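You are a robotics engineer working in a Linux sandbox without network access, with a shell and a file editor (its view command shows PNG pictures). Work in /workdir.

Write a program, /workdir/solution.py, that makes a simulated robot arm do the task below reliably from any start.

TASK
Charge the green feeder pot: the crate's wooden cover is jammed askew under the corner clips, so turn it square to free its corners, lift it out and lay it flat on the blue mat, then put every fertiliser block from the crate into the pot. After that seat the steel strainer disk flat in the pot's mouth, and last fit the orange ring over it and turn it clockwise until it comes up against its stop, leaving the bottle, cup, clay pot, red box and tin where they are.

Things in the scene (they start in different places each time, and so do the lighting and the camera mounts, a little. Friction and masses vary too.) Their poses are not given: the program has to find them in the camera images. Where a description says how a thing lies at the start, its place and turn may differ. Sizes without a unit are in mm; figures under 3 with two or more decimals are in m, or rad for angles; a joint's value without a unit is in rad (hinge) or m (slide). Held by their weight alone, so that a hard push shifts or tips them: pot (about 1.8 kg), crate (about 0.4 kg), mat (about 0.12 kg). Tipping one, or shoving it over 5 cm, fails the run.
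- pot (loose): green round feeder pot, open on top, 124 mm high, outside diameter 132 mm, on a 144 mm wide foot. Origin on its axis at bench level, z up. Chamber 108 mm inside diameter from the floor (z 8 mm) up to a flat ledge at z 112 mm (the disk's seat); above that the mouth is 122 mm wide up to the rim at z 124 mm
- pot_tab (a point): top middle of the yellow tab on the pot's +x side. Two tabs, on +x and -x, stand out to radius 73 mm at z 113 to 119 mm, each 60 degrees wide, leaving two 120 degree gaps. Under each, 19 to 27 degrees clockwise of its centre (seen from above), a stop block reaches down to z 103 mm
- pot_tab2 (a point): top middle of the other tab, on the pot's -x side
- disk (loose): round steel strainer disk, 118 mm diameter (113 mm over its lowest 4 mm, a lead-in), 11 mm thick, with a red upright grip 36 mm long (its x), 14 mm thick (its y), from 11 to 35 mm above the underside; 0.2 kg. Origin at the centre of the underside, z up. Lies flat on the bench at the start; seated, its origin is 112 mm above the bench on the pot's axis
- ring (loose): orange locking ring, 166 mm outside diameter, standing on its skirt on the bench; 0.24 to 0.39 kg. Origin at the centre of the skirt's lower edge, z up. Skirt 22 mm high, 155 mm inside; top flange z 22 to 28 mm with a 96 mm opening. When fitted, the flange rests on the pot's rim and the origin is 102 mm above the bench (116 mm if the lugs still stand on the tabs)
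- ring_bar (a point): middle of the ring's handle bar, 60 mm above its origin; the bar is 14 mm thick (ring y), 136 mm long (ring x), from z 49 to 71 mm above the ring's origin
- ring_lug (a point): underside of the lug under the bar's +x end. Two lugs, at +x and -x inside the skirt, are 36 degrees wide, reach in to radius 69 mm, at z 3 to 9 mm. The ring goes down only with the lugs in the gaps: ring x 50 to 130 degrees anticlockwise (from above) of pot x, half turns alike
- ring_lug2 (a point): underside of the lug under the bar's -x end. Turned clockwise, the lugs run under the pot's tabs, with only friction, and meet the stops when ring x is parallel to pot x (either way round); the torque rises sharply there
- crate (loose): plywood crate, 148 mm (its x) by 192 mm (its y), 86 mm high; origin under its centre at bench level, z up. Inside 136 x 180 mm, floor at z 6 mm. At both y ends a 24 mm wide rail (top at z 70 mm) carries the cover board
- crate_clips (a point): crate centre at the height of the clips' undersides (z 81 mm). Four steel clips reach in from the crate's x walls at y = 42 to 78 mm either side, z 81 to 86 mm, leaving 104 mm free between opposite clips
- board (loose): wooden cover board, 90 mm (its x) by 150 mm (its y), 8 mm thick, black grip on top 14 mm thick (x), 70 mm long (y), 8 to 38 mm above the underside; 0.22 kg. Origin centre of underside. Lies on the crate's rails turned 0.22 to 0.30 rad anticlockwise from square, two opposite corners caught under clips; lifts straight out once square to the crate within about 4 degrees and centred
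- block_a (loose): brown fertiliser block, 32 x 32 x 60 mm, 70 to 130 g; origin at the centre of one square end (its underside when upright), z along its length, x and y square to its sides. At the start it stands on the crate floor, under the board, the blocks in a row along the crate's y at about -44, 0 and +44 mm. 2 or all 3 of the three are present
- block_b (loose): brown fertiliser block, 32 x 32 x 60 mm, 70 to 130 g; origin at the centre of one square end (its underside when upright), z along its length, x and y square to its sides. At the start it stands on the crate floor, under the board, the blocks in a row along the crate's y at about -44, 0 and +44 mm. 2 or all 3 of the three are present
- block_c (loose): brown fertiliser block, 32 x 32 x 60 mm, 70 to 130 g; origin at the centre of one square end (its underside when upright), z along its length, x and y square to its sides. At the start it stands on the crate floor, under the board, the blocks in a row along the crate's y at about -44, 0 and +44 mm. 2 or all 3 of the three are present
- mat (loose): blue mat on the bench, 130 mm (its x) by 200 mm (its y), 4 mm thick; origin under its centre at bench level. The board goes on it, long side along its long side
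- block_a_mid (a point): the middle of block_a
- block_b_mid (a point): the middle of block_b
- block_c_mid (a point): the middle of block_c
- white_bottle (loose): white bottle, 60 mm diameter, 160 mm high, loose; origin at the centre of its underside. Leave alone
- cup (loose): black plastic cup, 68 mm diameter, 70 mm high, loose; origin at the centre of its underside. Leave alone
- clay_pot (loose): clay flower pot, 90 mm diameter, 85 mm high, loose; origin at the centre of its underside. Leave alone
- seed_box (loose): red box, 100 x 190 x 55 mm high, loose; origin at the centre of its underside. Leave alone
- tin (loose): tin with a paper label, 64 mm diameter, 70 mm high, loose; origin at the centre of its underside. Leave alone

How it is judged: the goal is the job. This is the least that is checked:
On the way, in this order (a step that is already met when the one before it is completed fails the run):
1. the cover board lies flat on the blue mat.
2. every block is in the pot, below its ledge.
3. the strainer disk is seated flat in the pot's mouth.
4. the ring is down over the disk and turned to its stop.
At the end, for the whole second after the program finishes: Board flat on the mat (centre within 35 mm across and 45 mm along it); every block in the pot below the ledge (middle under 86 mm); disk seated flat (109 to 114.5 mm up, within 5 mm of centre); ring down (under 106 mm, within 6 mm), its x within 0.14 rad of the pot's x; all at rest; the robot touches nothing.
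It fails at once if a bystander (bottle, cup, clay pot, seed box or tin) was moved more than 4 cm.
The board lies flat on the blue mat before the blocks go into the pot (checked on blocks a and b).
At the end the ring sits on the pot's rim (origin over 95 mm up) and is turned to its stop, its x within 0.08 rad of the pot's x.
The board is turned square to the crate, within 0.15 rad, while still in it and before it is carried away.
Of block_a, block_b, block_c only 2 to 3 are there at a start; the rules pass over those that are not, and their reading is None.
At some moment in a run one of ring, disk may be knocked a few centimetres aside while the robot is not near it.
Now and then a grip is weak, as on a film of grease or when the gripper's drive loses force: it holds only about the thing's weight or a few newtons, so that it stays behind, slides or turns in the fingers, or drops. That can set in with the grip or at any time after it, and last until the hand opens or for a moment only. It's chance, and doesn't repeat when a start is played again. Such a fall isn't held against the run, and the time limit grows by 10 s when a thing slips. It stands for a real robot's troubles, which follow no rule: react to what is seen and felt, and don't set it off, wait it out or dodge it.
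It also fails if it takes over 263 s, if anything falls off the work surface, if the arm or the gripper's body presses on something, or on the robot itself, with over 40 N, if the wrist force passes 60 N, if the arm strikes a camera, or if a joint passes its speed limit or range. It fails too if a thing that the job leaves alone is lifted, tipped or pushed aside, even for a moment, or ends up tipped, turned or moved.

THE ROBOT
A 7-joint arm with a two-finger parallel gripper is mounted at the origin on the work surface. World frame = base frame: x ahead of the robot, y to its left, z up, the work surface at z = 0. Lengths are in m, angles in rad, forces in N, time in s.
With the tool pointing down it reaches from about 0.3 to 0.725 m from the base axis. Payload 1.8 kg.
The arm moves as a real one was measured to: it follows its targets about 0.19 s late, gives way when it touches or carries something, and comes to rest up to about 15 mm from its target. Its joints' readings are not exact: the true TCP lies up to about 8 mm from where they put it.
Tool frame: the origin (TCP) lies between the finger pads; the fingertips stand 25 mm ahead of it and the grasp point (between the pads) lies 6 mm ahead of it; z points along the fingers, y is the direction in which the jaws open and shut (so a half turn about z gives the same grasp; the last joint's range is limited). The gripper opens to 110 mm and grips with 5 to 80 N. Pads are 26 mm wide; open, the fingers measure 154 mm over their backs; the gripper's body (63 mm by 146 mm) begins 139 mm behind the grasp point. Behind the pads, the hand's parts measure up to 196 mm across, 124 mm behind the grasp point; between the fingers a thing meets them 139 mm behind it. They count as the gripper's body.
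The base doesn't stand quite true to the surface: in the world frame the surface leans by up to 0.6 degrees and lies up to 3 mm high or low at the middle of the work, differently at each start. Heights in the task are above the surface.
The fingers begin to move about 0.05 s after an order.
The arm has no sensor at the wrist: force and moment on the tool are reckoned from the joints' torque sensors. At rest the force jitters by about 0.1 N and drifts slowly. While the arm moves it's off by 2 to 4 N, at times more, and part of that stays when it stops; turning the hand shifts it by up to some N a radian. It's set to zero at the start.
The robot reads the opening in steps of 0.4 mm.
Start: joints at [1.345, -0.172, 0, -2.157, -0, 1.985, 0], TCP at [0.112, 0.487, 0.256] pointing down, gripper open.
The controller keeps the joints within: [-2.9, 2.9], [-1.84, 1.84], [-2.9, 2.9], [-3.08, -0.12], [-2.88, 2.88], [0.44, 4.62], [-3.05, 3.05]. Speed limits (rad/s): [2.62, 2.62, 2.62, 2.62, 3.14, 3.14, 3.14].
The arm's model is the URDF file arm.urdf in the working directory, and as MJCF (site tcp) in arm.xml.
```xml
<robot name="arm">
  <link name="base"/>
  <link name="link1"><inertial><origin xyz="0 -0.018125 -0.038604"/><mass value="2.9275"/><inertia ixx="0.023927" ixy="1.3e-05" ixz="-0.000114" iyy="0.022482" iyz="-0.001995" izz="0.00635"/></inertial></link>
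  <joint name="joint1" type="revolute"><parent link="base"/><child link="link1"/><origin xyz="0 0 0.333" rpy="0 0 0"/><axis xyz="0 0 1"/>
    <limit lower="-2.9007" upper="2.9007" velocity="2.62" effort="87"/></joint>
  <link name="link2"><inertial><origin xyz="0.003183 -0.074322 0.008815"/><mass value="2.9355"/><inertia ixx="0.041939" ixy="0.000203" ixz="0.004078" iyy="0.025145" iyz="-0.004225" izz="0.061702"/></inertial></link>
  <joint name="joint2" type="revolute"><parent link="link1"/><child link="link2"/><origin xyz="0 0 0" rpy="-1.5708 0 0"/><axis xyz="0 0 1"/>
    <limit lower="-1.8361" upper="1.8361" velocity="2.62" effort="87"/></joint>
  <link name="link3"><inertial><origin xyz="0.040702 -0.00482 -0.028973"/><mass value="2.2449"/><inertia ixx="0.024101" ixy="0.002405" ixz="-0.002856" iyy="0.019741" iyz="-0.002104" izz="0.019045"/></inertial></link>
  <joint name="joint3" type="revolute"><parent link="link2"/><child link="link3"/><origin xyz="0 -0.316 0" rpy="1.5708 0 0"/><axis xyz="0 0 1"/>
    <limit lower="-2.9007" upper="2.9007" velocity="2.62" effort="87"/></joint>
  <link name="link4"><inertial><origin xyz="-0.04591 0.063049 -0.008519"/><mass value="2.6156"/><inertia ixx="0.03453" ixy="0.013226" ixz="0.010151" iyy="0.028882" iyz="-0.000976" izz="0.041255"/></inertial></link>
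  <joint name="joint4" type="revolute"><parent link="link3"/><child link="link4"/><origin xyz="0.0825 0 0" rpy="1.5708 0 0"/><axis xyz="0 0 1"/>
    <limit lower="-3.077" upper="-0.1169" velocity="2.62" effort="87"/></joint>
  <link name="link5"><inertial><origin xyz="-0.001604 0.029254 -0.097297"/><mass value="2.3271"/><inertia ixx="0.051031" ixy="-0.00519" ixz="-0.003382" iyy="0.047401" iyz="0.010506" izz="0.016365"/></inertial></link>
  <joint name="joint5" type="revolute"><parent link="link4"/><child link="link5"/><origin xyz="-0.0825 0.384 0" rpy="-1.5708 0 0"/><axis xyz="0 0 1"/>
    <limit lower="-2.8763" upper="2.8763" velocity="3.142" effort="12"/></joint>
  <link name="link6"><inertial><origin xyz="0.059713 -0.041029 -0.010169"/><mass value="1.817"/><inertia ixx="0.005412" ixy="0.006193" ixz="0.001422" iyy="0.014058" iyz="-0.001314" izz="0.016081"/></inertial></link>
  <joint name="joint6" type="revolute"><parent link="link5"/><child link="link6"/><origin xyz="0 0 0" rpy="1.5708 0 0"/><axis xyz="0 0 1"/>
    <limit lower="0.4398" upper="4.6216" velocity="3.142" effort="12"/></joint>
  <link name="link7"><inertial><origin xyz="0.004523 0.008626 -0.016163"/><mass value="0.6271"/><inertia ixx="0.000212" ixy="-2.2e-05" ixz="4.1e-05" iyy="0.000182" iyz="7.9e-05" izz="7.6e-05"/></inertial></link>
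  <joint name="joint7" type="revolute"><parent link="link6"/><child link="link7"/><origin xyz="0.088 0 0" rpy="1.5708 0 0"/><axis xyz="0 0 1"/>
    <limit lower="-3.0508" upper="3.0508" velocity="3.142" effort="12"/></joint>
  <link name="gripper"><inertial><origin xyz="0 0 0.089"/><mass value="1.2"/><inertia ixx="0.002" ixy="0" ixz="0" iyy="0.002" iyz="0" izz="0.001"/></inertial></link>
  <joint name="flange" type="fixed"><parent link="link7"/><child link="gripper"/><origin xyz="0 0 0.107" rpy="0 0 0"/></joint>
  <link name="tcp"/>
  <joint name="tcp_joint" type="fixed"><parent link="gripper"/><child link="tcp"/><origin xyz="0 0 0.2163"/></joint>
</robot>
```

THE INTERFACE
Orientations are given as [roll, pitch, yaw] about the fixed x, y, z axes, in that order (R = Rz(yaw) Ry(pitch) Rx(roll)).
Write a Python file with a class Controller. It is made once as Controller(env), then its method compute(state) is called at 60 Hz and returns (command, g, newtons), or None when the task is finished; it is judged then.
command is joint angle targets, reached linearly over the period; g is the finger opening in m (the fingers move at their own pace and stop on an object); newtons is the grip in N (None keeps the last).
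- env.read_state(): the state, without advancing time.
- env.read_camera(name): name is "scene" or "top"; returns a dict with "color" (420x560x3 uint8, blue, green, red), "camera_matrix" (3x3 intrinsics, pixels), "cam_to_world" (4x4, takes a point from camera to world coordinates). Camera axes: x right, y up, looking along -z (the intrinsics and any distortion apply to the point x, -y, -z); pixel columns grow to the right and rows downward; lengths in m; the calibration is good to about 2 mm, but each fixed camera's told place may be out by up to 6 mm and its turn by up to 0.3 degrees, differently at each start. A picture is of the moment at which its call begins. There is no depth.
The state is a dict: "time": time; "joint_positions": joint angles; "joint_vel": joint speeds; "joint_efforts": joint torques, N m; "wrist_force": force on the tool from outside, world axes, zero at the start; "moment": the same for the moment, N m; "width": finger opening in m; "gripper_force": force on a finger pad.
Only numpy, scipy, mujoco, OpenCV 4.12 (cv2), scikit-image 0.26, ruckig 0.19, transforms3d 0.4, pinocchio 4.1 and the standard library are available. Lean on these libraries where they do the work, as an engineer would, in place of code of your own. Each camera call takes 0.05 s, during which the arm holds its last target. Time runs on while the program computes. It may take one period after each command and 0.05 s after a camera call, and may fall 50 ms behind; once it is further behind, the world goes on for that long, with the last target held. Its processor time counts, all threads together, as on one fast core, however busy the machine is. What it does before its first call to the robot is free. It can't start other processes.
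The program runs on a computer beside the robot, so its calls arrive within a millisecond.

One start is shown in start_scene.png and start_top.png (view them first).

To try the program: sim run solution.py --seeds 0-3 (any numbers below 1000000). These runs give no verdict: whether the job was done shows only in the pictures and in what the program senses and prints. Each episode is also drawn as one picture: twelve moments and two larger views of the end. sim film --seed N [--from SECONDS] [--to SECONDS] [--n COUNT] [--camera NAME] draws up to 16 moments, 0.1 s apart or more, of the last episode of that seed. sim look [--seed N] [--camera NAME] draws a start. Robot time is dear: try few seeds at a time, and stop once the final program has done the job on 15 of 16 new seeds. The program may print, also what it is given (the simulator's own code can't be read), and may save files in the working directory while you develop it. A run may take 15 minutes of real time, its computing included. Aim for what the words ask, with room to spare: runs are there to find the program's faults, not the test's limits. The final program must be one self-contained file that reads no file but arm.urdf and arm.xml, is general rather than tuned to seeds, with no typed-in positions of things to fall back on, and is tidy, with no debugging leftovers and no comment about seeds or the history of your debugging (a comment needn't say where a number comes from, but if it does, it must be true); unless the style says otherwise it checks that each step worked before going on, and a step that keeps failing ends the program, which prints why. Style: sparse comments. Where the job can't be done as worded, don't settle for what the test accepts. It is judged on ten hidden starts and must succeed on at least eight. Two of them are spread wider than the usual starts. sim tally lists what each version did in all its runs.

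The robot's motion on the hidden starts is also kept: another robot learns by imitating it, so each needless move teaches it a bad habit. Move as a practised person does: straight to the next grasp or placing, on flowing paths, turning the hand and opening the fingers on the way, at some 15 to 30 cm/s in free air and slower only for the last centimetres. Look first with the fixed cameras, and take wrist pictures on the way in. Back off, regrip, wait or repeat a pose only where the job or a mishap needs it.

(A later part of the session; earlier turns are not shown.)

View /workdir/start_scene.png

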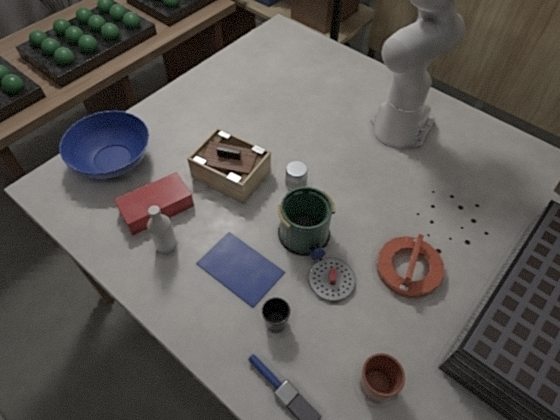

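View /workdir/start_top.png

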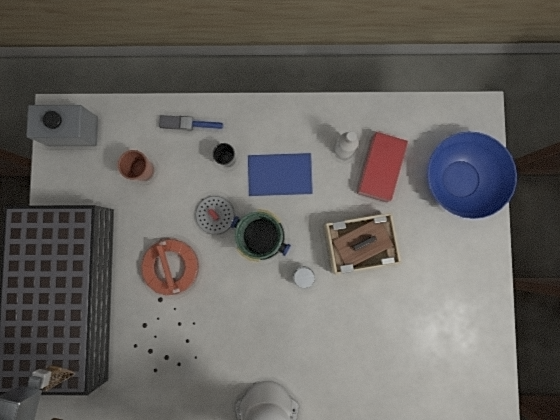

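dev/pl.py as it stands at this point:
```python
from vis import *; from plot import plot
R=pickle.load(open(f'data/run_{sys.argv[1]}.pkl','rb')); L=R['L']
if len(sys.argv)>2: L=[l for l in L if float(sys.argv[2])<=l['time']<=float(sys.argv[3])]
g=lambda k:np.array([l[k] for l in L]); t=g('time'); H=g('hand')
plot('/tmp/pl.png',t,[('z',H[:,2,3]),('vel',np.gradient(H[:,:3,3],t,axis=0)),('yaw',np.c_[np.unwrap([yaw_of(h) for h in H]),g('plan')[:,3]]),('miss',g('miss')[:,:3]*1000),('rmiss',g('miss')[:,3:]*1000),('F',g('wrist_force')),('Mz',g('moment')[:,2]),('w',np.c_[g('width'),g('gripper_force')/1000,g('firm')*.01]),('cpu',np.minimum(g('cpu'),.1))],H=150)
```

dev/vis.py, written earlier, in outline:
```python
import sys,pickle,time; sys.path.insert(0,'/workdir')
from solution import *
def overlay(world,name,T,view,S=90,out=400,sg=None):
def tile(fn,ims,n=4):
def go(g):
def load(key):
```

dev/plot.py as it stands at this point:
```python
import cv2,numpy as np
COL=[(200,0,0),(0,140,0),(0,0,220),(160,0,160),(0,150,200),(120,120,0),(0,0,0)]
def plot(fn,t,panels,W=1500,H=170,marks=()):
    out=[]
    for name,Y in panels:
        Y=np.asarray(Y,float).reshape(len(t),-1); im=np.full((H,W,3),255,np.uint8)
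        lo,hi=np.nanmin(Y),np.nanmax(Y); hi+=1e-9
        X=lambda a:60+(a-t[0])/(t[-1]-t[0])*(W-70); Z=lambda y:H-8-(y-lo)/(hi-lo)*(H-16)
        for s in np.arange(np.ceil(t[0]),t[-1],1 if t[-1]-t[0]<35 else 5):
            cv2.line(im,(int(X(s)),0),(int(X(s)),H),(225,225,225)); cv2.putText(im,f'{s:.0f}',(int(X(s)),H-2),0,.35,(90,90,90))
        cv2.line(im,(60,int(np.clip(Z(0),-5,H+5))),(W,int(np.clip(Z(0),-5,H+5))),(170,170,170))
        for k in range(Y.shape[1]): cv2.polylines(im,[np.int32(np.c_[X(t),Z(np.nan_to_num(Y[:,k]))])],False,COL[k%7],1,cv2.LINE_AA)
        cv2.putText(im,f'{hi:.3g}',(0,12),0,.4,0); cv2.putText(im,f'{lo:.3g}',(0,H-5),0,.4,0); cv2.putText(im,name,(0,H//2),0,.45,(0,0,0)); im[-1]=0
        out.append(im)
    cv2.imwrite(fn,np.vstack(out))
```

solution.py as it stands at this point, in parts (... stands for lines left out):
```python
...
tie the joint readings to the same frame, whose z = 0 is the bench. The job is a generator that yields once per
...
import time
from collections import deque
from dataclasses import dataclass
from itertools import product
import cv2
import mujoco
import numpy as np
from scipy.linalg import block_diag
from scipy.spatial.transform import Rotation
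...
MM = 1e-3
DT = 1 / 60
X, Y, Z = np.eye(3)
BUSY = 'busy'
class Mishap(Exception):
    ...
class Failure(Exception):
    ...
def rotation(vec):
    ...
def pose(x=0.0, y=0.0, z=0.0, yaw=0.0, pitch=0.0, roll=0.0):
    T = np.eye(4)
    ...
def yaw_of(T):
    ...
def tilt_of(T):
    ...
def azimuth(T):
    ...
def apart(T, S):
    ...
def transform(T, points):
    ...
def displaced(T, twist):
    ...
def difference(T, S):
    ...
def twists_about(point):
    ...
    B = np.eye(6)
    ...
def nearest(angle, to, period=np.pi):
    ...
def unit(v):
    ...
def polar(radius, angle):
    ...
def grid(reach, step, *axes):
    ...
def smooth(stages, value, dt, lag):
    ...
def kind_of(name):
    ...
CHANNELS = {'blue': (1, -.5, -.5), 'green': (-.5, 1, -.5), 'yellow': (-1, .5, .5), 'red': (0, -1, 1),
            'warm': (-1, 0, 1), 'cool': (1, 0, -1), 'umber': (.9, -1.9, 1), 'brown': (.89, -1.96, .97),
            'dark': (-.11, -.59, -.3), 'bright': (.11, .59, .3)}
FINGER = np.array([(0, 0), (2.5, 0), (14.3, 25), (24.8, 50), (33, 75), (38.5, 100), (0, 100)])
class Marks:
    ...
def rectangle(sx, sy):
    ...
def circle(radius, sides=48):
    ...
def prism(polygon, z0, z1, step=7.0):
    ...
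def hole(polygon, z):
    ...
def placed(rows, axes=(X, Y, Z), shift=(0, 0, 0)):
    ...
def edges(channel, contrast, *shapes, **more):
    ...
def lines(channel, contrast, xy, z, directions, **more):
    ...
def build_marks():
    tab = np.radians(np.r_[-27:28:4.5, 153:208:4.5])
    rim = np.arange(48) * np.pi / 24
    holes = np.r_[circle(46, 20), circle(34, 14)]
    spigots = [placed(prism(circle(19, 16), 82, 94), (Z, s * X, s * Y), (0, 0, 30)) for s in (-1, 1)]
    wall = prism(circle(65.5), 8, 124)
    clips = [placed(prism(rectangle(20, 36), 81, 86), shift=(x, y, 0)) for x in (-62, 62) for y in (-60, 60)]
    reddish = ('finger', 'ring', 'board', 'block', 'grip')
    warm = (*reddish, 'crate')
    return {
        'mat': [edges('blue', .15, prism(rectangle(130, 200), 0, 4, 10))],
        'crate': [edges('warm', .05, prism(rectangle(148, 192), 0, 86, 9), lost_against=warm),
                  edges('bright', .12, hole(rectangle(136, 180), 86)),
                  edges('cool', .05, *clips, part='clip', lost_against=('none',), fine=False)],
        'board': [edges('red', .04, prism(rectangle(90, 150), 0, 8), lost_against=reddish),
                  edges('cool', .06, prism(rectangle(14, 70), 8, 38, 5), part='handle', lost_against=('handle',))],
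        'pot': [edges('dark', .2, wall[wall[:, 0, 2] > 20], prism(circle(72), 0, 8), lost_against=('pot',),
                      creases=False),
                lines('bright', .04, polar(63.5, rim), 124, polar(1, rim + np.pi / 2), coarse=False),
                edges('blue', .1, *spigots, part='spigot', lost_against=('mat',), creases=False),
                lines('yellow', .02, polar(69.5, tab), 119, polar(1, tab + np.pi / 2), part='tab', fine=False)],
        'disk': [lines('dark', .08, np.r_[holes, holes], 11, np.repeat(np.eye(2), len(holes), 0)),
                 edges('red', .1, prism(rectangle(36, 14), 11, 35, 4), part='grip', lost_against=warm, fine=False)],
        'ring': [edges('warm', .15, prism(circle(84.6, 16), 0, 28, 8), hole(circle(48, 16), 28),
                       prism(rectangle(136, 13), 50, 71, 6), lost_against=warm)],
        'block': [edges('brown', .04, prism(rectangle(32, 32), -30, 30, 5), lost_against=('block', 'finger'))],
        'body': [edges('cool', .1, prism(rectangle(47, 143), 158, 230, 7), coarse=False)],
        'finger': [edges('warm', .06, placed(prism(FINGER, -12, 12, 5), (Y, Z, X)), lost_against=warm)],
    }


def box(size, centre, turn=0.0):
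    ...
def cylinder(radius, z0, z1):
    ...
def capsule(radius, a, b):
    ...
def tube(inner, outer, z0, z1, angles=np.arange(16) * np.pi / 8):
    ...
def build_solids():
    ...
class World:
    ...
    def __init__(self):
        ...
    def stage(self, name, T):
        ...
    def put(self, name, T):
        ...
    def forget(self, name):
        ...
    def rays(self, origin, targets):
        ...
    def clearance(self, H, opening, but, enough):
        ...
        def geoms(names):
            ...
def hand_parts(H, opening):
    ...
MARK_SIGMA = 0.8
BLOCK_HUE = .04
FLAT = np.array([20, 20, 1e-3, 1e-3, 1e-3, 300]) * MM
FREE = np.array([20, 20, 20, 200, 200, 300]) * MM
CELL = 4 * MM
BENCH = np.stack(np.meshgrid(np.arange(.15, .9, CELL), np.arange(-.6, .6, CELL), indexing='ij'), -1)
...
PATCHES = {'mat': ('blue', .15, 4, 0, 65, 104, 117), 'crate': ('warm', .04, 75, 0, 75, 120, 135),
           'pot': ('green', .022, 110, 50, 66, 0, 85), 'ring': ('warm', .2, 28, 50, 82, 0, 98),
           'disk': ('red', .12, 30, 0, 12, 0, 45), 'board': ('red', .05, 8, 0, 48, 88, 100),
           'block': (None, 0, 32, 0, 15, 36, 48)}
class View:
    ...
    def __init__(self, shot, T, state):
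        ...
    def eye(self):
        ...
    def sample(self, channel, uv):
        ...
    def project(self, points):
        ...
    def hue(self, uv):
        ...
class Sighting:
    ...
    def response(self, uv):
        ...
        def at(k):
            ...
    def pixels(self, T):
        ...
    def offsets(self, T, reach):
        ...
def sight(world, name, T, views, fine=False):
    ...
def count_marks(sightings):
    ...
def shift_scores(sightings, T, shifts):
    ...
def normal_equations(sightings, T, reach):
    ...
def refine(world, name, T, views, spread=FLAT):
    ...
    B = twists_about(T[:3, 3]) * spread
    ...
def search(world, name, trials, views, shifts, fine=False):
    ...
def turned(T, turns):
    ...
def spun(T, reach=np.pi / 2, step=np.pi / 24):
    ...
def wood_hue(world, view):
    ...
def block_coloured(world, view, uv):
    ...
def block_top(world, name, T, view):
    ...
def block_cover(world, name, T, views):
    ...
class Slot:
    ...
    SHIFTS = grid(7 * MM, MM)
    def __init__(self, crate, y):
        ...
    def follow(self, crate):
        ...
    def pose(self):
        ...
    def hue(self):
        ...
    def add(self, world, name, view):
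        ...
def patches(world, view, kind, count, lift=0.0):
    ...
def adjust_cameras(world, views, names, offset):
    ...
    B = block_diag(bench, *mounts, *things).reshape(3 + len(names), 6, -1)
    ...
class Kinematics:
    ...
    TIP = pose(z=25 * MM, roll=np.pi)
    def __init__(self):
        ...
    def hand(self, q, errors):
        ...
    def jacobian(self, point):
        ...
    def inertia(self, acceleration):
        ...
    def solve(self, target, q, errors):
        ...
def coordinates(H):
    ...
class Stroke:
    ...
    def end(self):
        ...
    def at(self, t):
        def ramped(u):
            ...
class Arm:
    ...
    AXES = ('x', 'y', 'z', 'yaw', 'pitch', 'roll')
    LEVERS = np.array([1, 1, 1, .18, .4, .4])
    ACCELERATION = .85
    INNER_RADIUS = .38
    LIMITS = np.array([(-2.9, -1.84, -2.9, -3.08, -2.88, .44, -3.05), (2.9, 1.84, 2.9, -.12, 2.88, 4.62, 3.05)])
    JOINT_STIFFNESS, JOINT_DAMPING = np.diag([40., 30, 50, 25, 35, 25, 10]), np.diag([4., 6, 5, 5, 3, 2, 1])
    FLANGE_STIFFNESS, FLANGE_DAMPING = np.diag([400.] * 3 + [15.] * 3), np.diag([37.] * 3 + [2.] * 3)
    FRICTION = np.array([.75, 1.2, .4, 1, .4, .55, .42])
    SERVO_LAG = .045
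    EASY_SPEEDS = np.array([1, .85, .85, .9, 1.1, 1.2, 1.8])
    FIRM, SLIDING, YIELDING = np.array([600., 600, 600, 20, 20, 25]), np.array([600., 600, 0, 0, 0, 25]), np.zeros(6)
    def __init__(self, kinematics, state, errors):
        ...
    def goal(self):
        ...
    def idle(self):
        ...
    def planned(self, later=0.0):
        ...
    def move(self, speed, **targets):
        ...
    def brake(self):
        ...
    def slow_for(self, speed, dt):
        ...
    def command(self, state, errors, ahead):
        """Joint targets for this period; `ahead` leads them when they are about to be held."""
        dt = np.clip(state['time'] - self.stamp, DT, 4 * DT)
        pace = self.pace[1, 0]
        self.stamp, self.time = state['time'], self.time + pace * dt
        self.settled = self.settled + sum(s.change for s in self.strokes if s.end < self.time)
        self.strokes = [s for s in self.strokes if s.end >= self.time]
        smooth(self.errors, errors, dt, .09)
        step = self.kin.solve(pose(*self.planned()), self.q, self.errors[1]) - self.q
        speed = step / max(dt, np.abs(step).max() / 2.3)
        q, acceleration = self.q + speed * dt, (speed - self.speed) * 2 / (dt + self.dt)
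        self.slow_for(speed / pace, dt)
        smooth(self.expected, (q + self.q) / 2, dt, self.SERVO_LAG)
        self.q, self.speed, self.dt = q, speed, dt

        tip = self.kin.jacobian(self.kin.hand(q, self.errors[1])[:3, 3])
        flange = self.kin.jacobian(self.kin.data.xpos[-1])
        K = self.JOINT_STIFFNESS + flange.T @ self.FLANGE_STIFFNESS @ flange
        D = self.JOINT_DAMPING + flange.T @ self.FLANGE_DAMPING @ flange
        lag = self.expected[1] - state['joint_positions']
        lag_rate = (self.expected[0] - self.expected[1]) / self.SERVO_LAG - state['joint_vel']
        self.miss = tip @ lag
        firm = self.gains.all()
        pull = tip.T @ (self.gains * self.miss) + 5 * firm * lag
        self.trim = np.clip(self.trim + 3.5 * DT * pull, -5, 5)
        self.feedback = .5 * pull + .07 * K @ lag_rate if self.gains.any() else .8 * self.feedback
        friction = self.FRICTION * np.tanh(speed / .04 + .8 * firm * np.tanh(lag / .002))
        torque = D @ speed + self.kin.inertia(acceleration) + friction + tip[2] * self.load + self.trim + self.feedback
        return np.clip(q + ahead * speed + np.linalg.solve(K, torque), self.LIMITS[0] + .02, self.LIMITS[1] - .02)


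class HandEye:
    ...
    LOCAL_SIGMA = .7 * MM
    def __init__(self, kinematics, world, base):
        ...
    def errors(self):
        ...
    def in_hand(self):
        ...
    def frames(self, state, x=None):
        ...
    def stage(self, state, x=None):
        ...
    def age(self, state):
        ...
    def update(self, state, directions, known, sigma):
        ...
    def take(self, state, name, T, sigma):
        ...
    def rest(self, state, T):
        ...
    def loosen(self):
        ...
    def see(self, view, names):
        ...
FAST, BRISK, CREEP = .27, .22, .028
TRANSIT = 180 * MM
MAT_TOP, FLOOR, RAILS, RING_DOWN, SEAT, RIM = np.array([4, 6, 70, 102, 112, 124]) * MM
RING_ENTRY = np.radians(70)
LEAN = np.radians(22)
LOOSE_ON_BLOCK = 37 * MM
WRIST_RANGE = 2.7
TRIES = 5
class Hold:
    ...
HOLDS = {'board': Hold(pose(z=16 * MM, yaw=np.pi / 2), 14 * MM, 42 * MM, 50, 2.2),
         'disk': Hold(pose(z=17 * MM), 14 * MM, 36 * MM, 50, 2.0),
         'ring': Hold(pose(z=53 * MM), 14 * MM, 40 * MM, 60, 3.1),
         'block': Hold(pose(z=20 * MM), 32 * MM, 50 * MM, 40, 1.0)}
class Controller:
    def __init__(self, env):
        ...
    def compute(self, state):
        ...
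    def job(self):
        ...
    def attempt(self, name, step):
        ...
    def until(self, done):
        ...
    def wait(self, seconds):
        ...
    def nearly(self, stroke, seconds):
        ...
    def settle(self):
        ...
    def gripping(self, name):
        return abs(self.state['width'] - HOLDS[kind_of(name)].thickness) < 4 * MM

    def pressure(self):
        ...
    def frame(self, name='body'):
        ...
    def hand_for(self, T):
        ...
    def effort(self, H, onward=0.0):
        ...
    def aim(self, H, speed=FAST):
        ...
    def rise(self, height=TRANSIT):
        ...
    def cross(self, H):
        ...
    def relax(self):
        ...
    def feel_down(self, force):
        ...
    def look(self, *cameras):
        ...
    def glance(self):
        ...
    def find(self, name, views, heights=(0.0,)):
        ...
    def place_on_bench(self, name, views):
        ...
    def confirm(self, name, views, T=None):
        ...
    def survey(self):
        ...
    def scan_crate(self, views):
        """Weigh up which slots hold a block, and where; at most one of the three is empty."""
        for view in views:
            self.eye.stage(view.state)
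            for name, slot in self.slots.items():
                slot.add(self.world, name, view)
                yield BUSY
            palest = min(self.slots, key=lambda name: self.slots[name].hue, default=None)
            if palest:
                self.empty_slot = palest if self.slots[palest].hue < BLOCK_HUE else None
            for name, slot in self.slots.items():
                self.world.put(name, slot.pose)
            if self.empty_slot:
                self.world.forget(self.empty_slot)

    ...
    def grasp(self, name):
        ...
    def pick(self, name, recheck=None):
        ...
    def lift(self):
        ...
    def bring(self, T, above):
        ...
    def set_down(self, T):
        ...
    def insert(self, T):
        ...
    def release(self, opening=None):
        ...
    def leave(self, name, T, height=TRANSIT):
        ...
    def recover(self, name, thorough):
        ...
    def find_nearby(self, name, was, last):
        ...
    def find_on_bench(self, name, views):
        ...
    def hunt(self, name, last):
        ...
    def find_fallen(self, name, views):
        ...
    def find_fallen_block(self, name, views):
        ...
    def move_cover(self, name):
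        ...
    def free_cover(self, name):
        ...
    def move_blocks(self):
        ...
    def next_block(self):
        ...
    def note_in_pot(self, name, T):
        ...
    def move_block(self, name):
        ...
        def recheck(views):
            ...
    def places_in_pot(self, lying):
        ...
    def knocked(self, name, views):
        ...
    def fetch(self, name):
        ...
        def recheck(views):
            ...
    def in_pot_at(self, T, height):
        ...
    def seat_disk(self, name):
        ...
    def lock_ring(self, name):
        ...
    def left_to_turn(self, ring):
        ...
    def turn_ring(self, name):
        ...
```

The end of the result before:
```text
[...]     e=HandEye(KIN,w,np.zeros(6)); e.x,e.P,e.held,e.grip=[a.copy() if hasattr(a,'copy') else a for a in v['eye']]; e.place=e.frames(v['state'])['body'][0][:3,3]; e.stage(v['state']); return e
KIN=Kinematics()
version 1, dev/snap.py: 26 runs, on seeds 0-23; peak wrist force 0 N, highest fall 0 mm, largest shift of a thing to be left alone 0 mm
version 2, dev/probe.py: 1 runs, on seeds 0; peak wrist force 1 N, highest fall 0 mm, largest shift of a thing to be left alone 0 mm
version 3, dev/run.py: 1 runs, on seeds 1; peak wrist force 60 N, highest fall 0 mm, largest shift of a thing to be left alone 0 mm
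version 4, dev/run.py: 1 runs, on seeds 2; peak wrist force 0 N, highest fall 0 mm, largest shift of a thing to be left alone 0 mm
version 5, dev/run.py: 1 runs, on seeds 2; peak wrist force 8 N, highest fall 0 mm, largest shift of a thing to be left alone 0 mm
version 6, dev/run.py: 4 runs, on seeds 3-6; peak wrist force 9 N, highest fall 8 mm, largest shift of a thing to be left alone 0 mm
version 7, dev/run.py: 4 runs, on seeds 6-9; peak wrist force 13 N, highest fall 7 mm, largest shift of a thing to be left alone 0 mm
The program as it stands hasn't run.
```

```bash
cd /workdir && sed -n 1496,1580p solution.py; cp solution.py dev/sol_v7.py
```

View /workdir/pics/film_38_8.png

View /workdir/pics/part_0_8.png

```text
                      + 20 * any(apart(T, other) < 20 * MM for other in self.filled))[:3]

    def knocked(self, name, views):
        was = self.poses[name]
        if was[2, 3] > MM or tilt_of(was) > 0.01:
            return False
        return (yield from self.confirm(name, views)) is False or apart(self.poses[name], was) > 5 * MM

    def fetch(self, name):
        """Pick up the disk or the ring, which may have been knocked aside since it was last seen."""
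        def recheck(views):
            if (yield from self.knocked(name, views)) and (yield from self.find_on_bench(name, views)):
                print(f'The {name} has been moved')
            if self.poses['ring'][2, 3] < RAILS:
                yield from self.confirm('pot', views)
            return True

        yield from recheck((yield from self.look('scene')))
        yield from self.pick(name, recheck)

    def in_pot_at(self, T, height):
        return apart(T, self.poses['pot']) < 4.5 * MM and abs(T[2, 3] - height) < 2.5 * MM and tilt_of(T) < .04

    def seat_disk(self, name):
        if not self.eye.held:
            if self.in_pot_at(self.poses[name], SEAT):
                return
            yield from self.fetch(name)
        self.lift()
        pot = self.poses['pot']
        T = min((pose(*pot[:2, 3], SEAT, yaw_of(self.frame(name)) + turn) for turn in (0, -.8, .8)),
                key=lambda T: self.effort(self.hand_for(T)))
        yield from self.bring(T, RIM - SEAT + 20 * MM)
        yield from self.insert(T)
        yield from self.leave(name, pose(*self.poses['pot'][:2, 3], SEAT, yaw_of(T)))
        if not self.in_pot_at(self.poses[name], SEAT):
            raise Mishap('the disk is not seated')

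    def lock_ring(self, name):
        if not self.eye.held:
            yield from self.fetch(name)
        if not self.in_pot_at(self.frame(name), RING_DOWN):
            self.lift()
            pot = self.poses['pot']
            T = min((pose(*pot[:2, 3], RING_DOWN, yaw_of(pot) + RING_ENTRY + turn) for turn in (0, np.pi)),
                    key=lambda T: self.effort(self.hand_for(T), -RING_ENTRY - .2))
            yield from self.bring(T, RIM - RING_DOWN + 18 * MM)
            yield from self.insert(T)
        yield from self.turn_ring(name)
        T = pose(*self.frame(name)[:2, 3], RING_DOWN, yaw_of(self.frame(name)))
        views = yield from self.leave(name, T, self.arm.goal[2] + 70 * MM)
        self.world.put(name, (yield from refine(self.world, name, T, views))[0])
        if apart(self.poses[name], self.poses['pot']) > 6 * MM or self.left_to_turn(self.poses[name]) > .04:
            raise Mishap('the ring is not down and at its stop')

    def left_to_turn(self, ring):
        return nearest(yaw_of(ring) - yaw_of(self.poses['pot']), 1.0)

    def turn_ring(self, name):
        """Turn clockwise, quickly to near the stop and then slowly until the wrist is held back."""
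        self.arm.gains, self.arm.load = Arm.YIELDING, 0.0
        stop = coordinates(self.frame())[3] - self.left_to_turn(self.frame(name))
        if self.arm.goal[3] > stop + .25:
            yield from self.nearly(self.arm.move(.2, yaw=stop + .15), .25)
        self.arm.move(.04, yaw=min(stop, self.arm.goal[3]) - .12)
        yield from self.until(lambda: self.left_to_turn(self.frame(name)) < .05 or self.arm.idle)
        free = self.arm.miss[5]
        yield from self.until(lambda: self.arm.miss[5] < free - .004 or self.arm.idle)
        felt = not self.arm.idle
        self.arm.brake()
        yield from self.wait(.12)
        if not felt or self.left_to_turn(self.frame(name)) > .02:
            views = yield from self.glance()
            _, pot = yield from search(self.world, 'pot', spun(self.poses['pot'], step=.02), views, np.zeros((1, 3)))
            if abs(nearest(yaw_of(pot) - yaw_of(self.poses['pot']), 0)) > .2:
                print('The pot has turned along with the ring')
                self.world.put('pot', pot)
```

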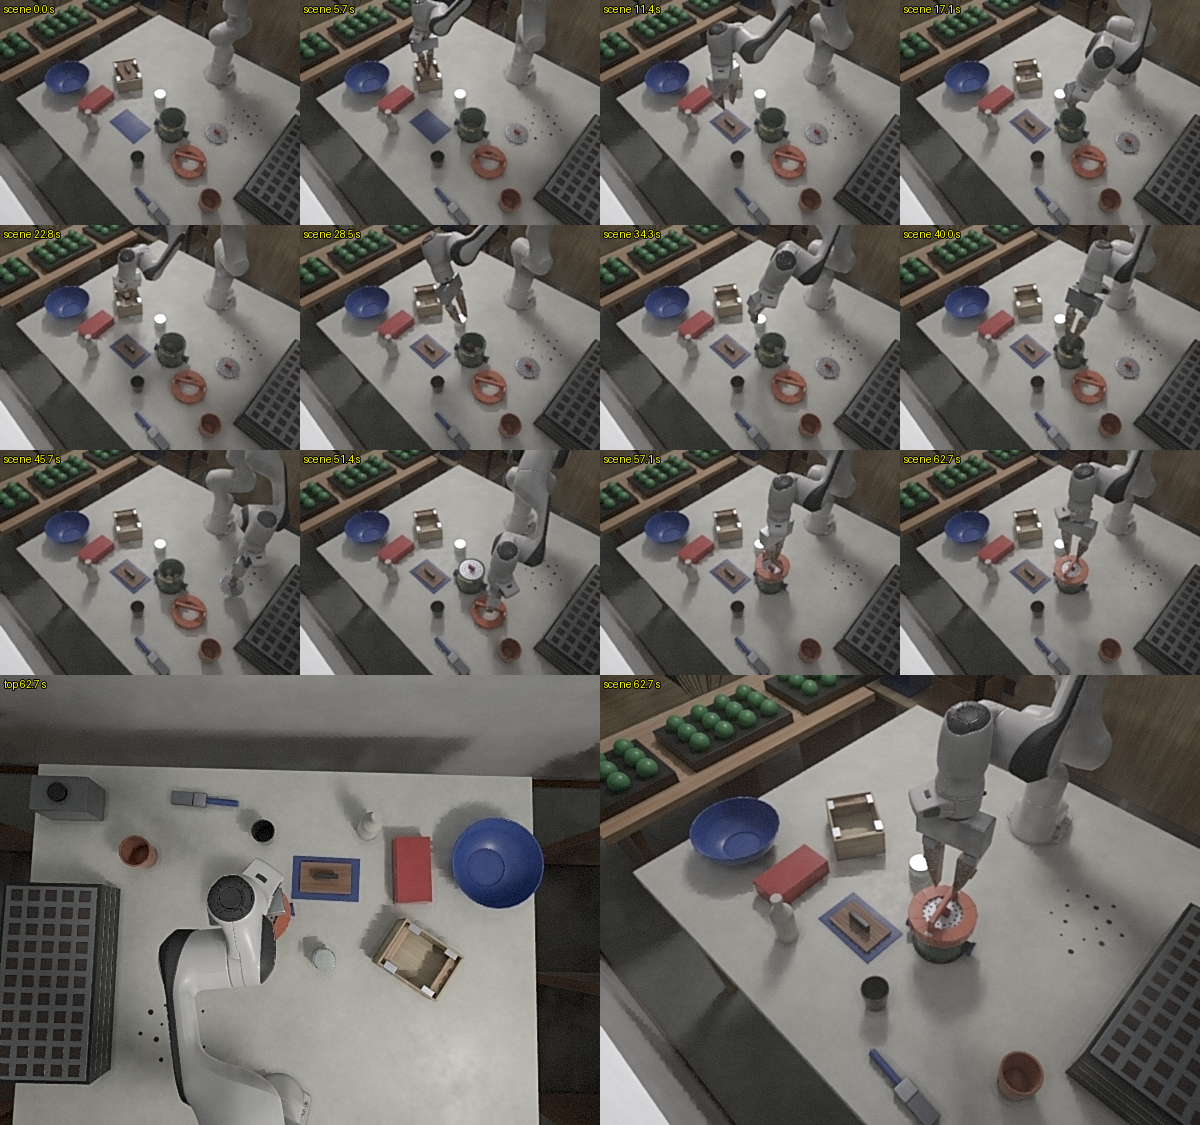

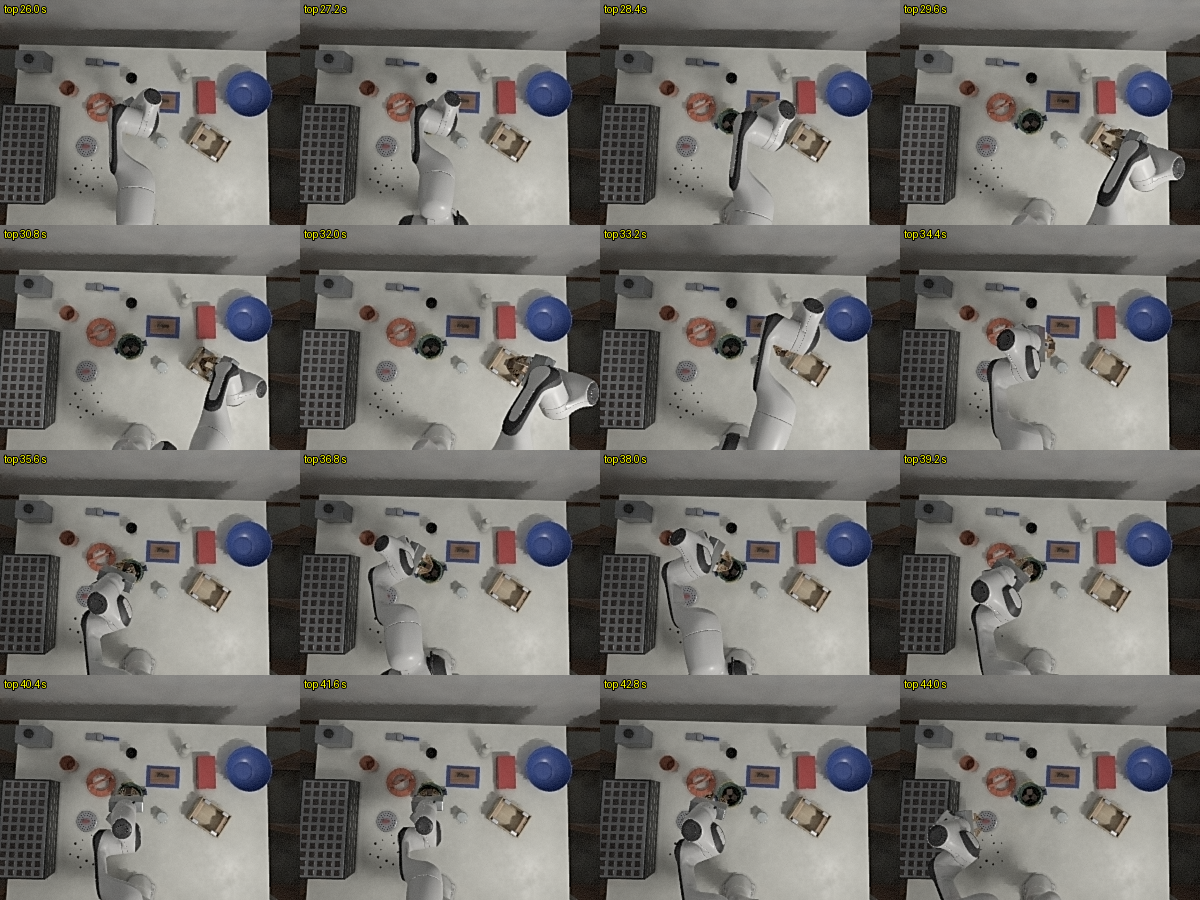

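```bash
cd /workdir && python - <<'E'
import re
s=open('solution.py').read()
def rep(a,b,n=1):
    global s
    assert s.count(a)==n,(a,s.count(a)); s=s.replace(a,b)
rep("""        return abs(self.state['width'] - HOLDS[kind_of(name)].thickness) < 4 * MM""",
"""        return -7 * MM < self.state['width'] - HOLDS[kind_of(name)].thickness < 4 * MM""")
rep("self.slots[palest].hue < BLOCK_HUE else","self.slots[palest].hue < BLOCK_HUE / 2 else")
rep("prism(rectangle(32, 32), -30, 30, 5)","prism(rectangle(30.5, 30.5), -29.3, 29.3, 5)")
rep("prism(rectangle(47, 143), 158, 230, 7)","prism(rectangle(46, 143), 159.7, 230.7, 7)")
open('solution.py','w').write(s)
E
cat dev/geo.py dev/t12.py dev/armsim.py dev/tune.py dev/ik.py
```

```bash
cd /workdir && python dev/pl.py 449272 28 46
```

View /tmp/pl.png

```text
from vis import *
import solution as S
w=World(); runs=[]
for key in sys.argv[1:]:
    R=load(key); runs.append([v for v in R['V'][2:] if v['cam']=='scene' and v['eye']]); 
    for v in runs[-1]: v['x0']=R['V'][2]['eye']; v['xe']=R['eye']
names=['inner','side','tip','b0','b1','b2','b3','Bx','By','Bz0','Bz1','lat','roll','side_b','end_b']; NG=len(names)
def face(kind,n,p):
    if kind=='body': return names.index('Bx' if abs(n[0])>.9 else 'By' if abs(n[1])>.9 else 'Bz0' if n[2]<0 else 'Bz1')
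    if abs(n[0])>.9: return 1
    if n[1]<-.9: return 0
    if n[2]<-.95: return 2
    if n[2]>.95: return None
    return 3+min(3,int(p[2]/.025-1e-6))
N=NG+13*len(runs); X=np.zeros(N); rows=[]; ims=[]
Hs=np.zeros((N,N)); gs=np.zeros(N); data=[]
for k,vs in enumerate(runs):
    for v in vs:
        e=restore(w,v); e.x[:13]=v['xe'][:13]; e.x[13:16]=0; F=e.stage(v['state']); sg=[]
        for n in('finger0','finger1','body'):
            T,Sx=F[n]
            for s in sight(w,n,T,[v['view']],True):
                o,ww,A=s.offsets(T,2); sg.append((s,T)); J=np.zeros((len(o),N)); J[:,NG+13*k:NG+13*k+13]=(A@Sx)[:,:13]
                lat=-(A@Sx[:,6:13]@v['state']['joint_vel']); J[:,names.index('lat')]=lat; J[:,names.index('roll')]=lat*(s.pixels(T)[0][:,1]/420-.5)
                for i,p in enumerate(s.local):
                    j=np.argmin(np.linalg.norm(s.marks.points-p,axis=1)); M=np.linalg.pinv(np.r_[s.marks.faces[j],s.marks.tangents[j][None]])
                    for c in(0,1):
                        f=face(n,s.marks.faces[j][c],p)
                        if f is not None: J[i,f]+=A[i,:3]@T[:3,:3]@M[:,c]
                data.append((J,o,ww,n))
        ims.append(overlay(w,'finger0',F['body'][0]@pose(z=.09),v['view'],140,400,sg))
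Pi=block_diag(np.eye(NG)/.003**2,*[np.linalg.inv(vs[0]['x0'][1][:13,:13]) for vs in runs]); Pi[11,11]=Pi[12,12]=1/.03**2; Pi[names.index('Bz0'),names.index('Bz0')]=1/.0005**2
off=np.r_[np.zeros(NG),*[vs[0]['x0'][0][:13]-vs[0]['xe'][:13] for vs in runs]]
J=np.vstack([d[0] for d in data]);o=np.concatenate([d[1] for d in data]);ww=np.concatenate([d[2] for d in data])
for it in range(20):
    r=o-J@X; W=ww/(1+(r/.7)**2)**2/1.5**2; Hm=J.T@(J*W[:,None])+Pi; X=np.linalg.solve(Hm,J.T@(W*o)+Pi@off)
sd=np.sqrt(np.diag(np.linalg.inv(Hm))); print({n:"%.2f+-%.2f"%(X[i]*1000,sd[i]*1000) for i,n in enumerate(names)})
for k,vs in enumerate(runs):
    e=restore(w,vs[-1]); Hh,Sx=e.frames(vs[-1]['state'])['body']; print('hand shift',np.linalg.solve(twists_about(Hh[:3,3]),Sx[:,:13]@X[NG+13*k:NG+13*k+13])*1000)
for n in('finger0','body'):
    r=np.concatenate([(d[1]-d[0]@X)[d[2]>.3] for d in data if d[3]==n]); print(n,len(r),np.median(abs(r)))
tile('/tmp/o.png',ims[1:17],4)
from vis import *
w=World(); ims=[]
for key in sys.argv[1:]:
  R=load(key)
  for v in R['V']:
    if v['eye'] and v['eye'][2] and v['eye'][2].startswith('block') and v['cam']=='scene':
        e=restore(w,v); n=e.held; V=v['view']
        if apart(e.frames(V.state)[n][0],v['poses']['crate'])<.03: continue
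        go(e.see(V,['finger0','finger1','body'])); T=e.stage(V.state)[n][0]; sg=sight(w,n,T,[V],True); sh=normal_equations(sg,T,2)[2]
        im=overlay(w,n,T,V,50,400); cv2.putText(im,f"{key} {V.state['time']:.1f} n{count_marks(sg)} {sh:.2f}",(3,14),0,.5,(0,0,255)); ims.append(im)
tile('/tmp/o.png',ims[:16])
import numpy as np, mujoco
from collections import deque
Kq=np.array([40,30,50,25,35,25,10.]);Kd=np.array([4,6,5,5,3,2,1.]);Kx=np.repeat([400,15.],3);Dx=np.repeat([37,2.],3)
class Arm:
    def __init__(s,q,fr=1.,dl=.01,tf=.07,load=-1.8):
        s.m=m=mujoco.MjModel.from_xml_path('/workdir/arm.xml'); m.opt.timestep=1/600; m.opt.gravity[:]=0; m.opt.noslip_iterations=5
        m.dof_frictionloss[:]=np.array([.7,1.2,.7,1.0,.5,.5,.4])*fr; m.dof_solimp[:,:2]=.99; m.dof_solref[:,0]=.005
        s.d=mujoco.MjData(m); s.d.qpos[:]=q; mujoco.mj_forward(m,s.d); s.last=q.copy(); s.u=q.copy(); s.buf=deque([q.copy()]*int(dl*600)); s.tf=tf; s.load=load
    def step(s,c):
        m,d=s.m,s.d; J=np.zeros((6,7)); Jt=np.zeros((3,7))
        for i in range(1,11):
            s.buf.append(s.last+(c-s.last)*i/10); s.u+=(s.buf.popleft()-s.u)*(1-np.exp(-1/600/s.tf))
            mujoco.mj_jacBody(m,d,J[:3],J[3:],m.nbody-1); e=s.u-d.qpos
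            d.qfrc_applied[:]=Kq*e-Kd*d.qvel+J.T@(Kx*(J@e)-Dx*(J@d.qvel))+J[2]*s.load+d.qfrc_bias
            mujoco.mj_step(m,d)
        s.last=c.copy(); return d.qpos.copy(),d.qvel.copy()
if __name__=='__main__':
    import pickle; np.set_printoptions(precision=1,suppress=True)
    log,_=pickle.load(open('data/probe.pkl','rb'))
    for dl,tf in((.01,.07),(.04,.04),(.07,.01)):
        a=Arm(log[0][0]['joint_positions'],dl=dl,tf=tf); E=[]
        for (st,c),(nx,_) in zip(log,log[1:]):
            for k in range(round((nx['time']-st['time'])*60)): q,v=a.step(c)
            E.append(q-nx['joint_positions'])
        print(np.std(E,0)*1000,np.abs(E).max(0)*1000)
from vis import *
import armsim; from plot import plot
from multiprocessing import Pool
q0=np.array([1.345,-.172,0,-2.157,0,1.985,0]); E0=np.zeros(16)
def run(G,fr,dl=.025,tf=.052,fn=None):
    kin=Kinematics(); sim=armsim.Arm(q0,fr=fr,dl=dl,tf=tf,load=-1.3); sim.m.dof_frictionloss[:]=np.array([.85,1.35,.7,1.05,.5,.62,.45])*fr
    st=dict(time=0.,joint_positions=q0,joint_vel=np.zeros(7)); arm=Arm(kin,st,E0); arm.GAINS=G; L=[]; ends=[]; rng=np.random.default_rng(0)
    def tick():
        c=arm.command(st,E0); q,v=sim.step(c); st.update(time=st['time']+DT,joint_positions=q,joint_vel=v+rng.normal(0,.001,7))
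        L.append(np.r_[st['time'],arm.miss,kin.hand(q,E0)[0][:3,3],kin.hand(c,E0)[0][:3,3]])
    for x,y,z,yaw in[(.5,-.25,.08,1.3),(.65,0,.02,1.6),(.45,-.28,.05,1.5),(.52,.05,.05,2.4),(.42,.3,.015,.5),(.52,.05,.13,.5),(.6,.25,.05,1.8),(.52,.05,.15,1.2)]:
        arm.move(.25,z=.2)
        while arm.time_left()>.3: tick()
        arm.move(.27,x=x,y=y,yaw=yaw)
        while arm.time_left()>.4: tick()
        arm.move(.2,z=z+.015)
        while arm.time_left()>.25: tick()
        arm.move(.03,z=z); n=len(L)
        while arm.time_left()>0: tick()
        for _ in range(25): tick()
        ends.append(np.array(L[n:])[:,1:7])
    L=np.array(L); e=np.vstack(ends)
    if fn: plot(fn,L[:,0],[('pos',L[:,1:4]*1000),('rot',L[:,4:7]*1000),('v',np.gradient(L[:,7:10],axis=0)*60),('vcmd',np.gradient(L[:,10:13],axis=0)*60)],H=250)
    return np.r_[np.sqrt((e**2).mean(0))*1000,np.abs(e[:,:2]).max()*1000,np.abs(L[:,1:4]).max()*1000]
def ev(G): return np.mean([run(G,.8,.01,.07),run(G,1.2,.04,.04)],0)
if __name__=='__main__':
    base=dict(p=.8,d=.08,i=4.,fv=.02,fe=.004,fg=.5,kx=600,kr=20); L=[base]
    for k,vs in dict(p=(.3,1.5,2.5),d=(0,.04,.15),i=(2,7),fv=(.005,.05),fe=(.002,.001),fg=(0,1),kr=(10,40)).items(): L+=[base|{k:v} for v in vs]
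    for G,r in zip(L,Pool(4).map(ev,L)): print({k:v for k,v in G.items() if v!=base[k]},r.round(2))
    run(base,1,fn='/tmp/pl.png')
from vis import *
k=Kinematics(); E=np.zeros(16); rng=np.random.default_rng(0); out=[]
for i in range(150):
    r=rng.uniform(.40,.68); a=rng.uniform(-.7,.3); z=rng.choice([.05,.22]); lean=rng.uniform(-np.pi,np.pi); s=rng.choice([-1,1])
    if np.cos(lean)>.8: continue
    c=coordinates(pose(*polar(r,a),z,a+lean+(np.pi if s<0 else 0),s*LEAN))
    if abs(c[3]-a)>2.7: continue
    q=np.array([0,-.172,0,-2.157,0,1.985,0]); c0=coordinates(k.hand(q,E)); vm=0
    for u in np.r_[np.linspace(0,1,120),np.ones(30)]:
        p=q; q=k.solve(pose(*(c0+(c-c0)*u)),q,E); vm=max(vm,np.abs(q-p)[:6].max()*60)
    out.append(np.r_[r,z,lean,c[3]-a,q[1:],vm,np.abs(q-p).max()*60,np.abs(difference(pose(*c),k.hand(q,E))).max()*1000])
o=np.array(out); print(o.min(0),o.max(0),sep='\n'); print(o[np.argsort(-o[:,10])[:8]])
```

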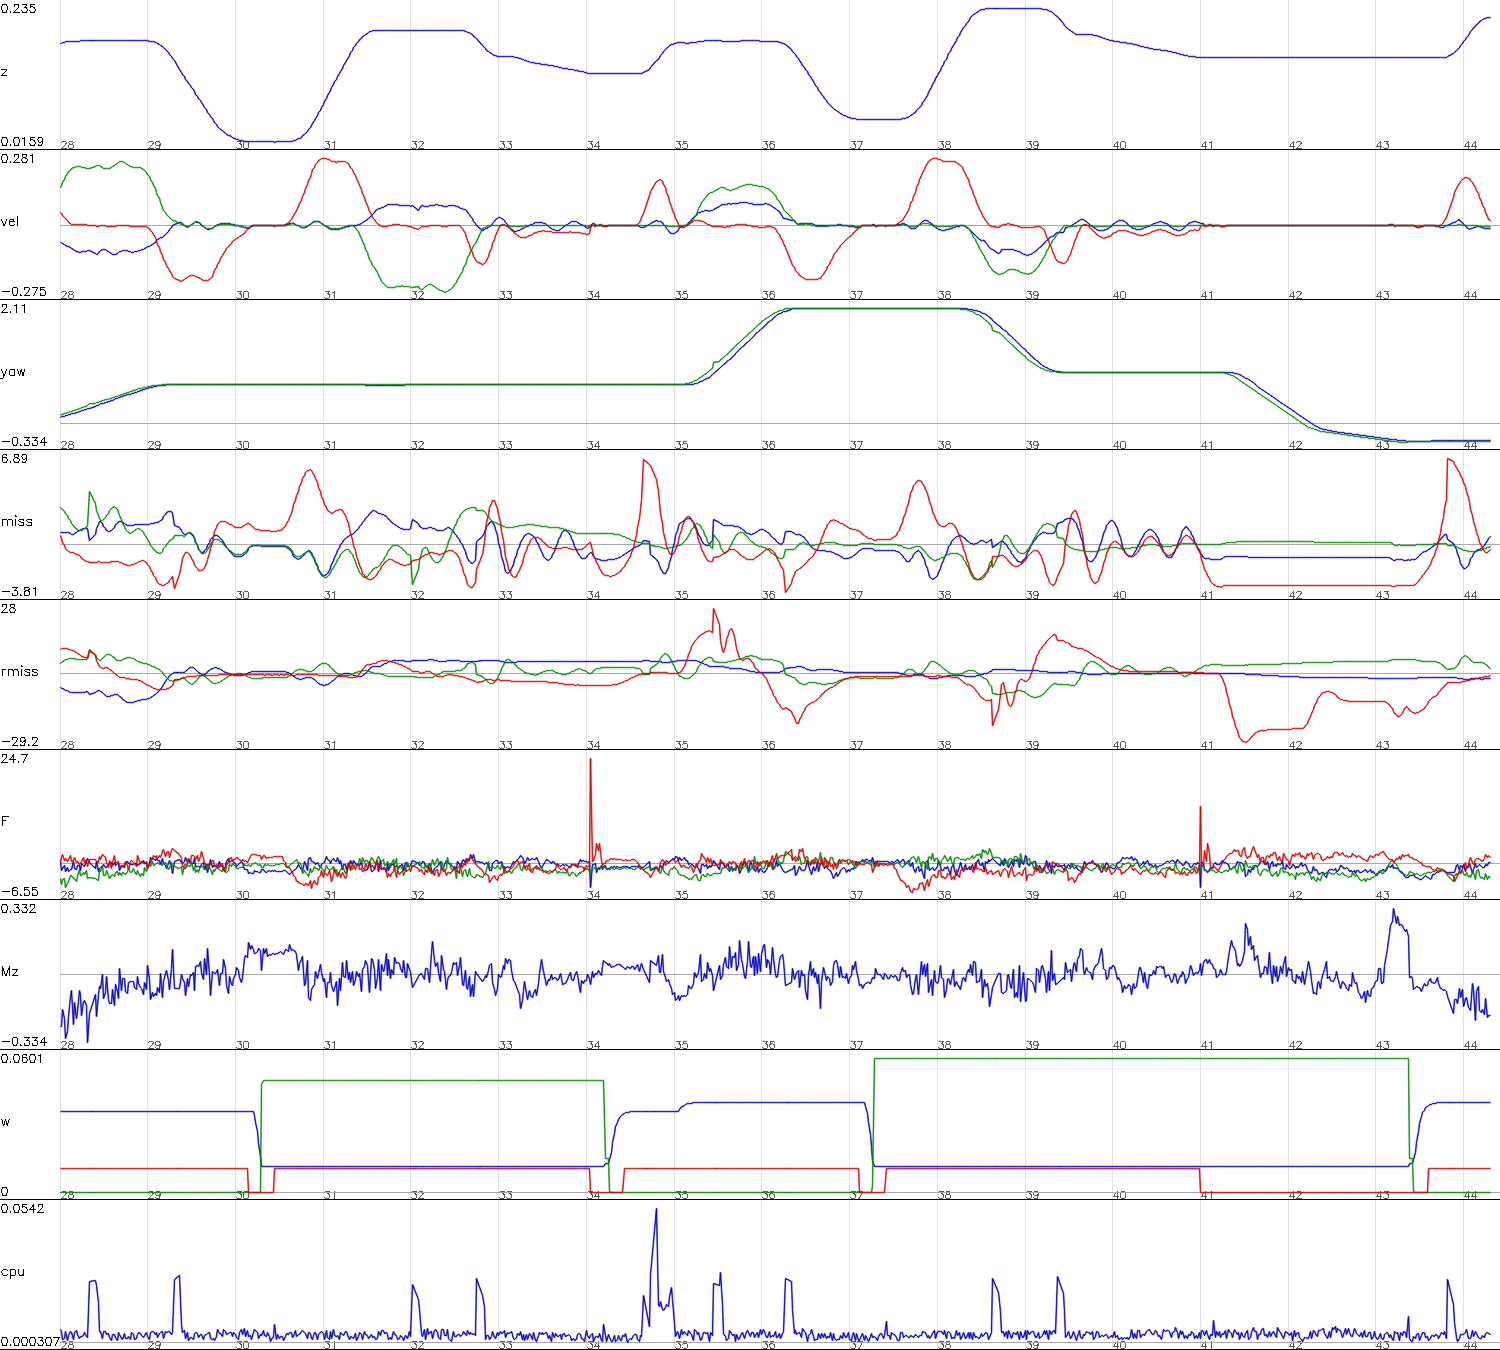

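```bash
cd /workdir && cat > dev/tune.py <<'E'
from vis import *
import armsim, inspect, textwrap, solution as S; from plot import plot
from multiprocessing import Pool
q0=np.array([1.345,-.172,0,-2.157,0,1.985,0]); E0=np.zeros(16)
src=textwrap.dedent(inspect.getsource(Arm.command))
for a,b in (('3.5 * DT','G["i"] * DT'),('.5 * pull + .07 * K @ lag_rate','G["p"] * pull + G["d"] * K @ lag_rate'),('.8 * firm','G["fg"] * firm'),('lag / .002','lag / G["fe"]'),('speed / .04','speed / G["fv"]'),('self.kin.inertia(acceleration)','G["m"]*self.kin.inertia(acceleration)'),('self.FRICTION *','G["f"]*self.FRICTION *')):
    assert a in src,a; src=src.replace(a,b)
def run(G,fr,dl=.06,tf=.018,fn=None):
    ns=dict(vars(S),G=G); exec(src,ns); A=type('A',(Arm,),dict(command=ns['command'],SERVO_LAG=G['lag']))
    kin=Kinematics(); sim=armsim.Arm(q0,fr=fr,dl=dl,tf=tf,load=-1.3); sim.m.dof_frictionloss[:]=np.array([.85,1.35,.7,1.05,.5,.62,.45])*fr
    st=dict(time=0.,joint_positions=q0,joint_vel=np.zeros(7)); arm=A(kin,st,E0); L=[]; ends=[]; rng=np.random.default_rng(0)
    def tick():
        c=arm.command(st,E0,0); q,v=sim.step(c); st.update(time=st['time']+DT,joint_positions=q,joint_vel=v+rng.normal(0,.001,7))
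        L.append(np.r_[st['time'],arm.miss,kin.hand(q,E0)[:3,3],kin.hand(c,E0)[:3,3]])
    def near(s,t):
        while arm.time<s.end-t: tick()
    for x,y,z,yaw in[(.5,-.25,.08,1.3),(.65,0,.02,1.6),(.45,-.28,.05,1.5),(.52,.05,.13,2.4),(.42,.3,.015,.5),(.52,.05,.13,.5),(.6,.25,.05,1.8),(.52,.05,.15,1.2)]:
        near(arm.move(.27,z=.21),.35); near(arm.move(.27,x=x,y=y,yaw=yaw),G['ov']); near(arm.move(G['dn'] if z>.1 else .22,z=z+.03),G['bl']); s=arm.move(.028,z=z); n=len(L)
        near(s,0)
        for _ in range(20): tick()
        ends.append(np.array(L[n+25:])[:,1:7])
    L=np.array(L); e=np.vstack(ends)
    if fn: plot(fn,L[:,0],[('pos',L[:,1:4]*1000),('rot',L[:,4:7]*1000),('v',np.gradient(L[:,7:10],axis=0)*60),('vcmd',np.gradient(L[:,10:13],axis=0)*60)],H=250)
    return np.r_[np.sqrt((e**2).mean(0))*1000,np.abs(e[:,:2]).max()*1000,np.abs(L[:,1:4]).max()*1000,np.std(np.diff(e[:,[0,2]],axis=0))*6e4]
def ev(G): return np.mean([run(G,.8),run(G,1.1,.055,.025)],0)
base=dict(p=.5,d=.07,i=3.5,fv=.04,fe=.002,fg=.8,m=1,lag=.045,f=1,ov=.4,dn=.22,bl=.25)
if __name__=='__main__':
    base|=eval(sys.argv[1]); L=[base]
    for k,vs in eval(sys.argv[2]).items(): L+=[base|{k:v} for v in vs]
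    for G,r in zip(L,Pool(4).map(ev,L)): print({k:v for k,v in G.items() if v!=base[k]},r.round(2))
    run(base,1,fn='/tmp/pl.png')
E
time python dev/tune.py "{}" "dict(p=(0,.25),d=(.03,.11,.15),i=(2,5),fv=(.02,),fe=(.004,),fg=(0,.4),m=(.8,1.2),lag=(.04,.05),f=(.8,),dn=(.12,),bl=(.35,))"
```

```text
{} [ 0.52  0.36  0.9   1.19  1.45  0.6   1.55  5.34 14.28]
{'p': 0} [0.61 0.42 0.7  0.75 1.52 1.48 2.03 6.45 9.81]
{'p': 0.25} [ 0.46  0.48  0.75  0.71  1.33  0.66  1.48  5.52 11.29]
{'d': 0.03} [ 0.66  0.32  1.28  1.12  1.6   1.13  1.96  5.85 17.69]
{'d': 0.11} [ 0.57  0.6   0.66  1.01  1.44  1.13  1.63  5.71 10.71]
{'d': 0.15} [ 0.7   0.78  0.63  1.08  2.01  1.85  2.47  5.68 12.78]
{'i': 2} [ 0.53  0.73  0.84  0.91  1.47  1.9   1.65  5.7  13.62]
{'i': 5} [ 0.64  0.25  0.99  0.85  1.4   0.74  1.83  5.62 15.73]
{'fv': 0.02} [0.34 0.46 0.47 0.92 1.13 0.9  1.13 5.36 7.26]
{'fe': 0.004} [ 0.47  0.36  0.72  1.34  1.5   0.58  1.38  5.62 12.3 ]
{'fg': 0} [0.37 0.26 0.45 2.96 2.65 1.43 1.32 5.6  8.18]
{'fg': 0.4} [0.36 0.29 0.53 1.65 1.53 0.65 1.07 5.66 9.76]
{'m': 0.8} [ 0.5   0.33  0.84  0.73  1.24  0.59  1.58  6.28 12.1 ]
{'m': 1.2} [ 0.61  0.67  0.96  0.99  1.53  1.04  2.06  5.   14.65]
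{'lag': 0.04} [ 0.52  0.51  0.91  0.78  1.32  1.28  2.04  5.98 13.26]
{'lag': 0.05} [ 0.51  0.22  0.84  1.1   1.44  0.87  1.65  5.02 14.51]
{'f': 0.8} [ 0.47  0.28  0.78  1.46  1.67  0.63  1.61  6.33 12.97]
{'dn': 0.12} [ 0.51  0.35  0.89  1.17  1.47  0.59  1.55  5.42 13.47]
{'bl': 0.35} [ 0.59  0.41  0.89  1.3   1.44  0.71  1.63  5.45 10.66]

real	1m27.618s
user	4m33.093s
sys	0m0.379s
```

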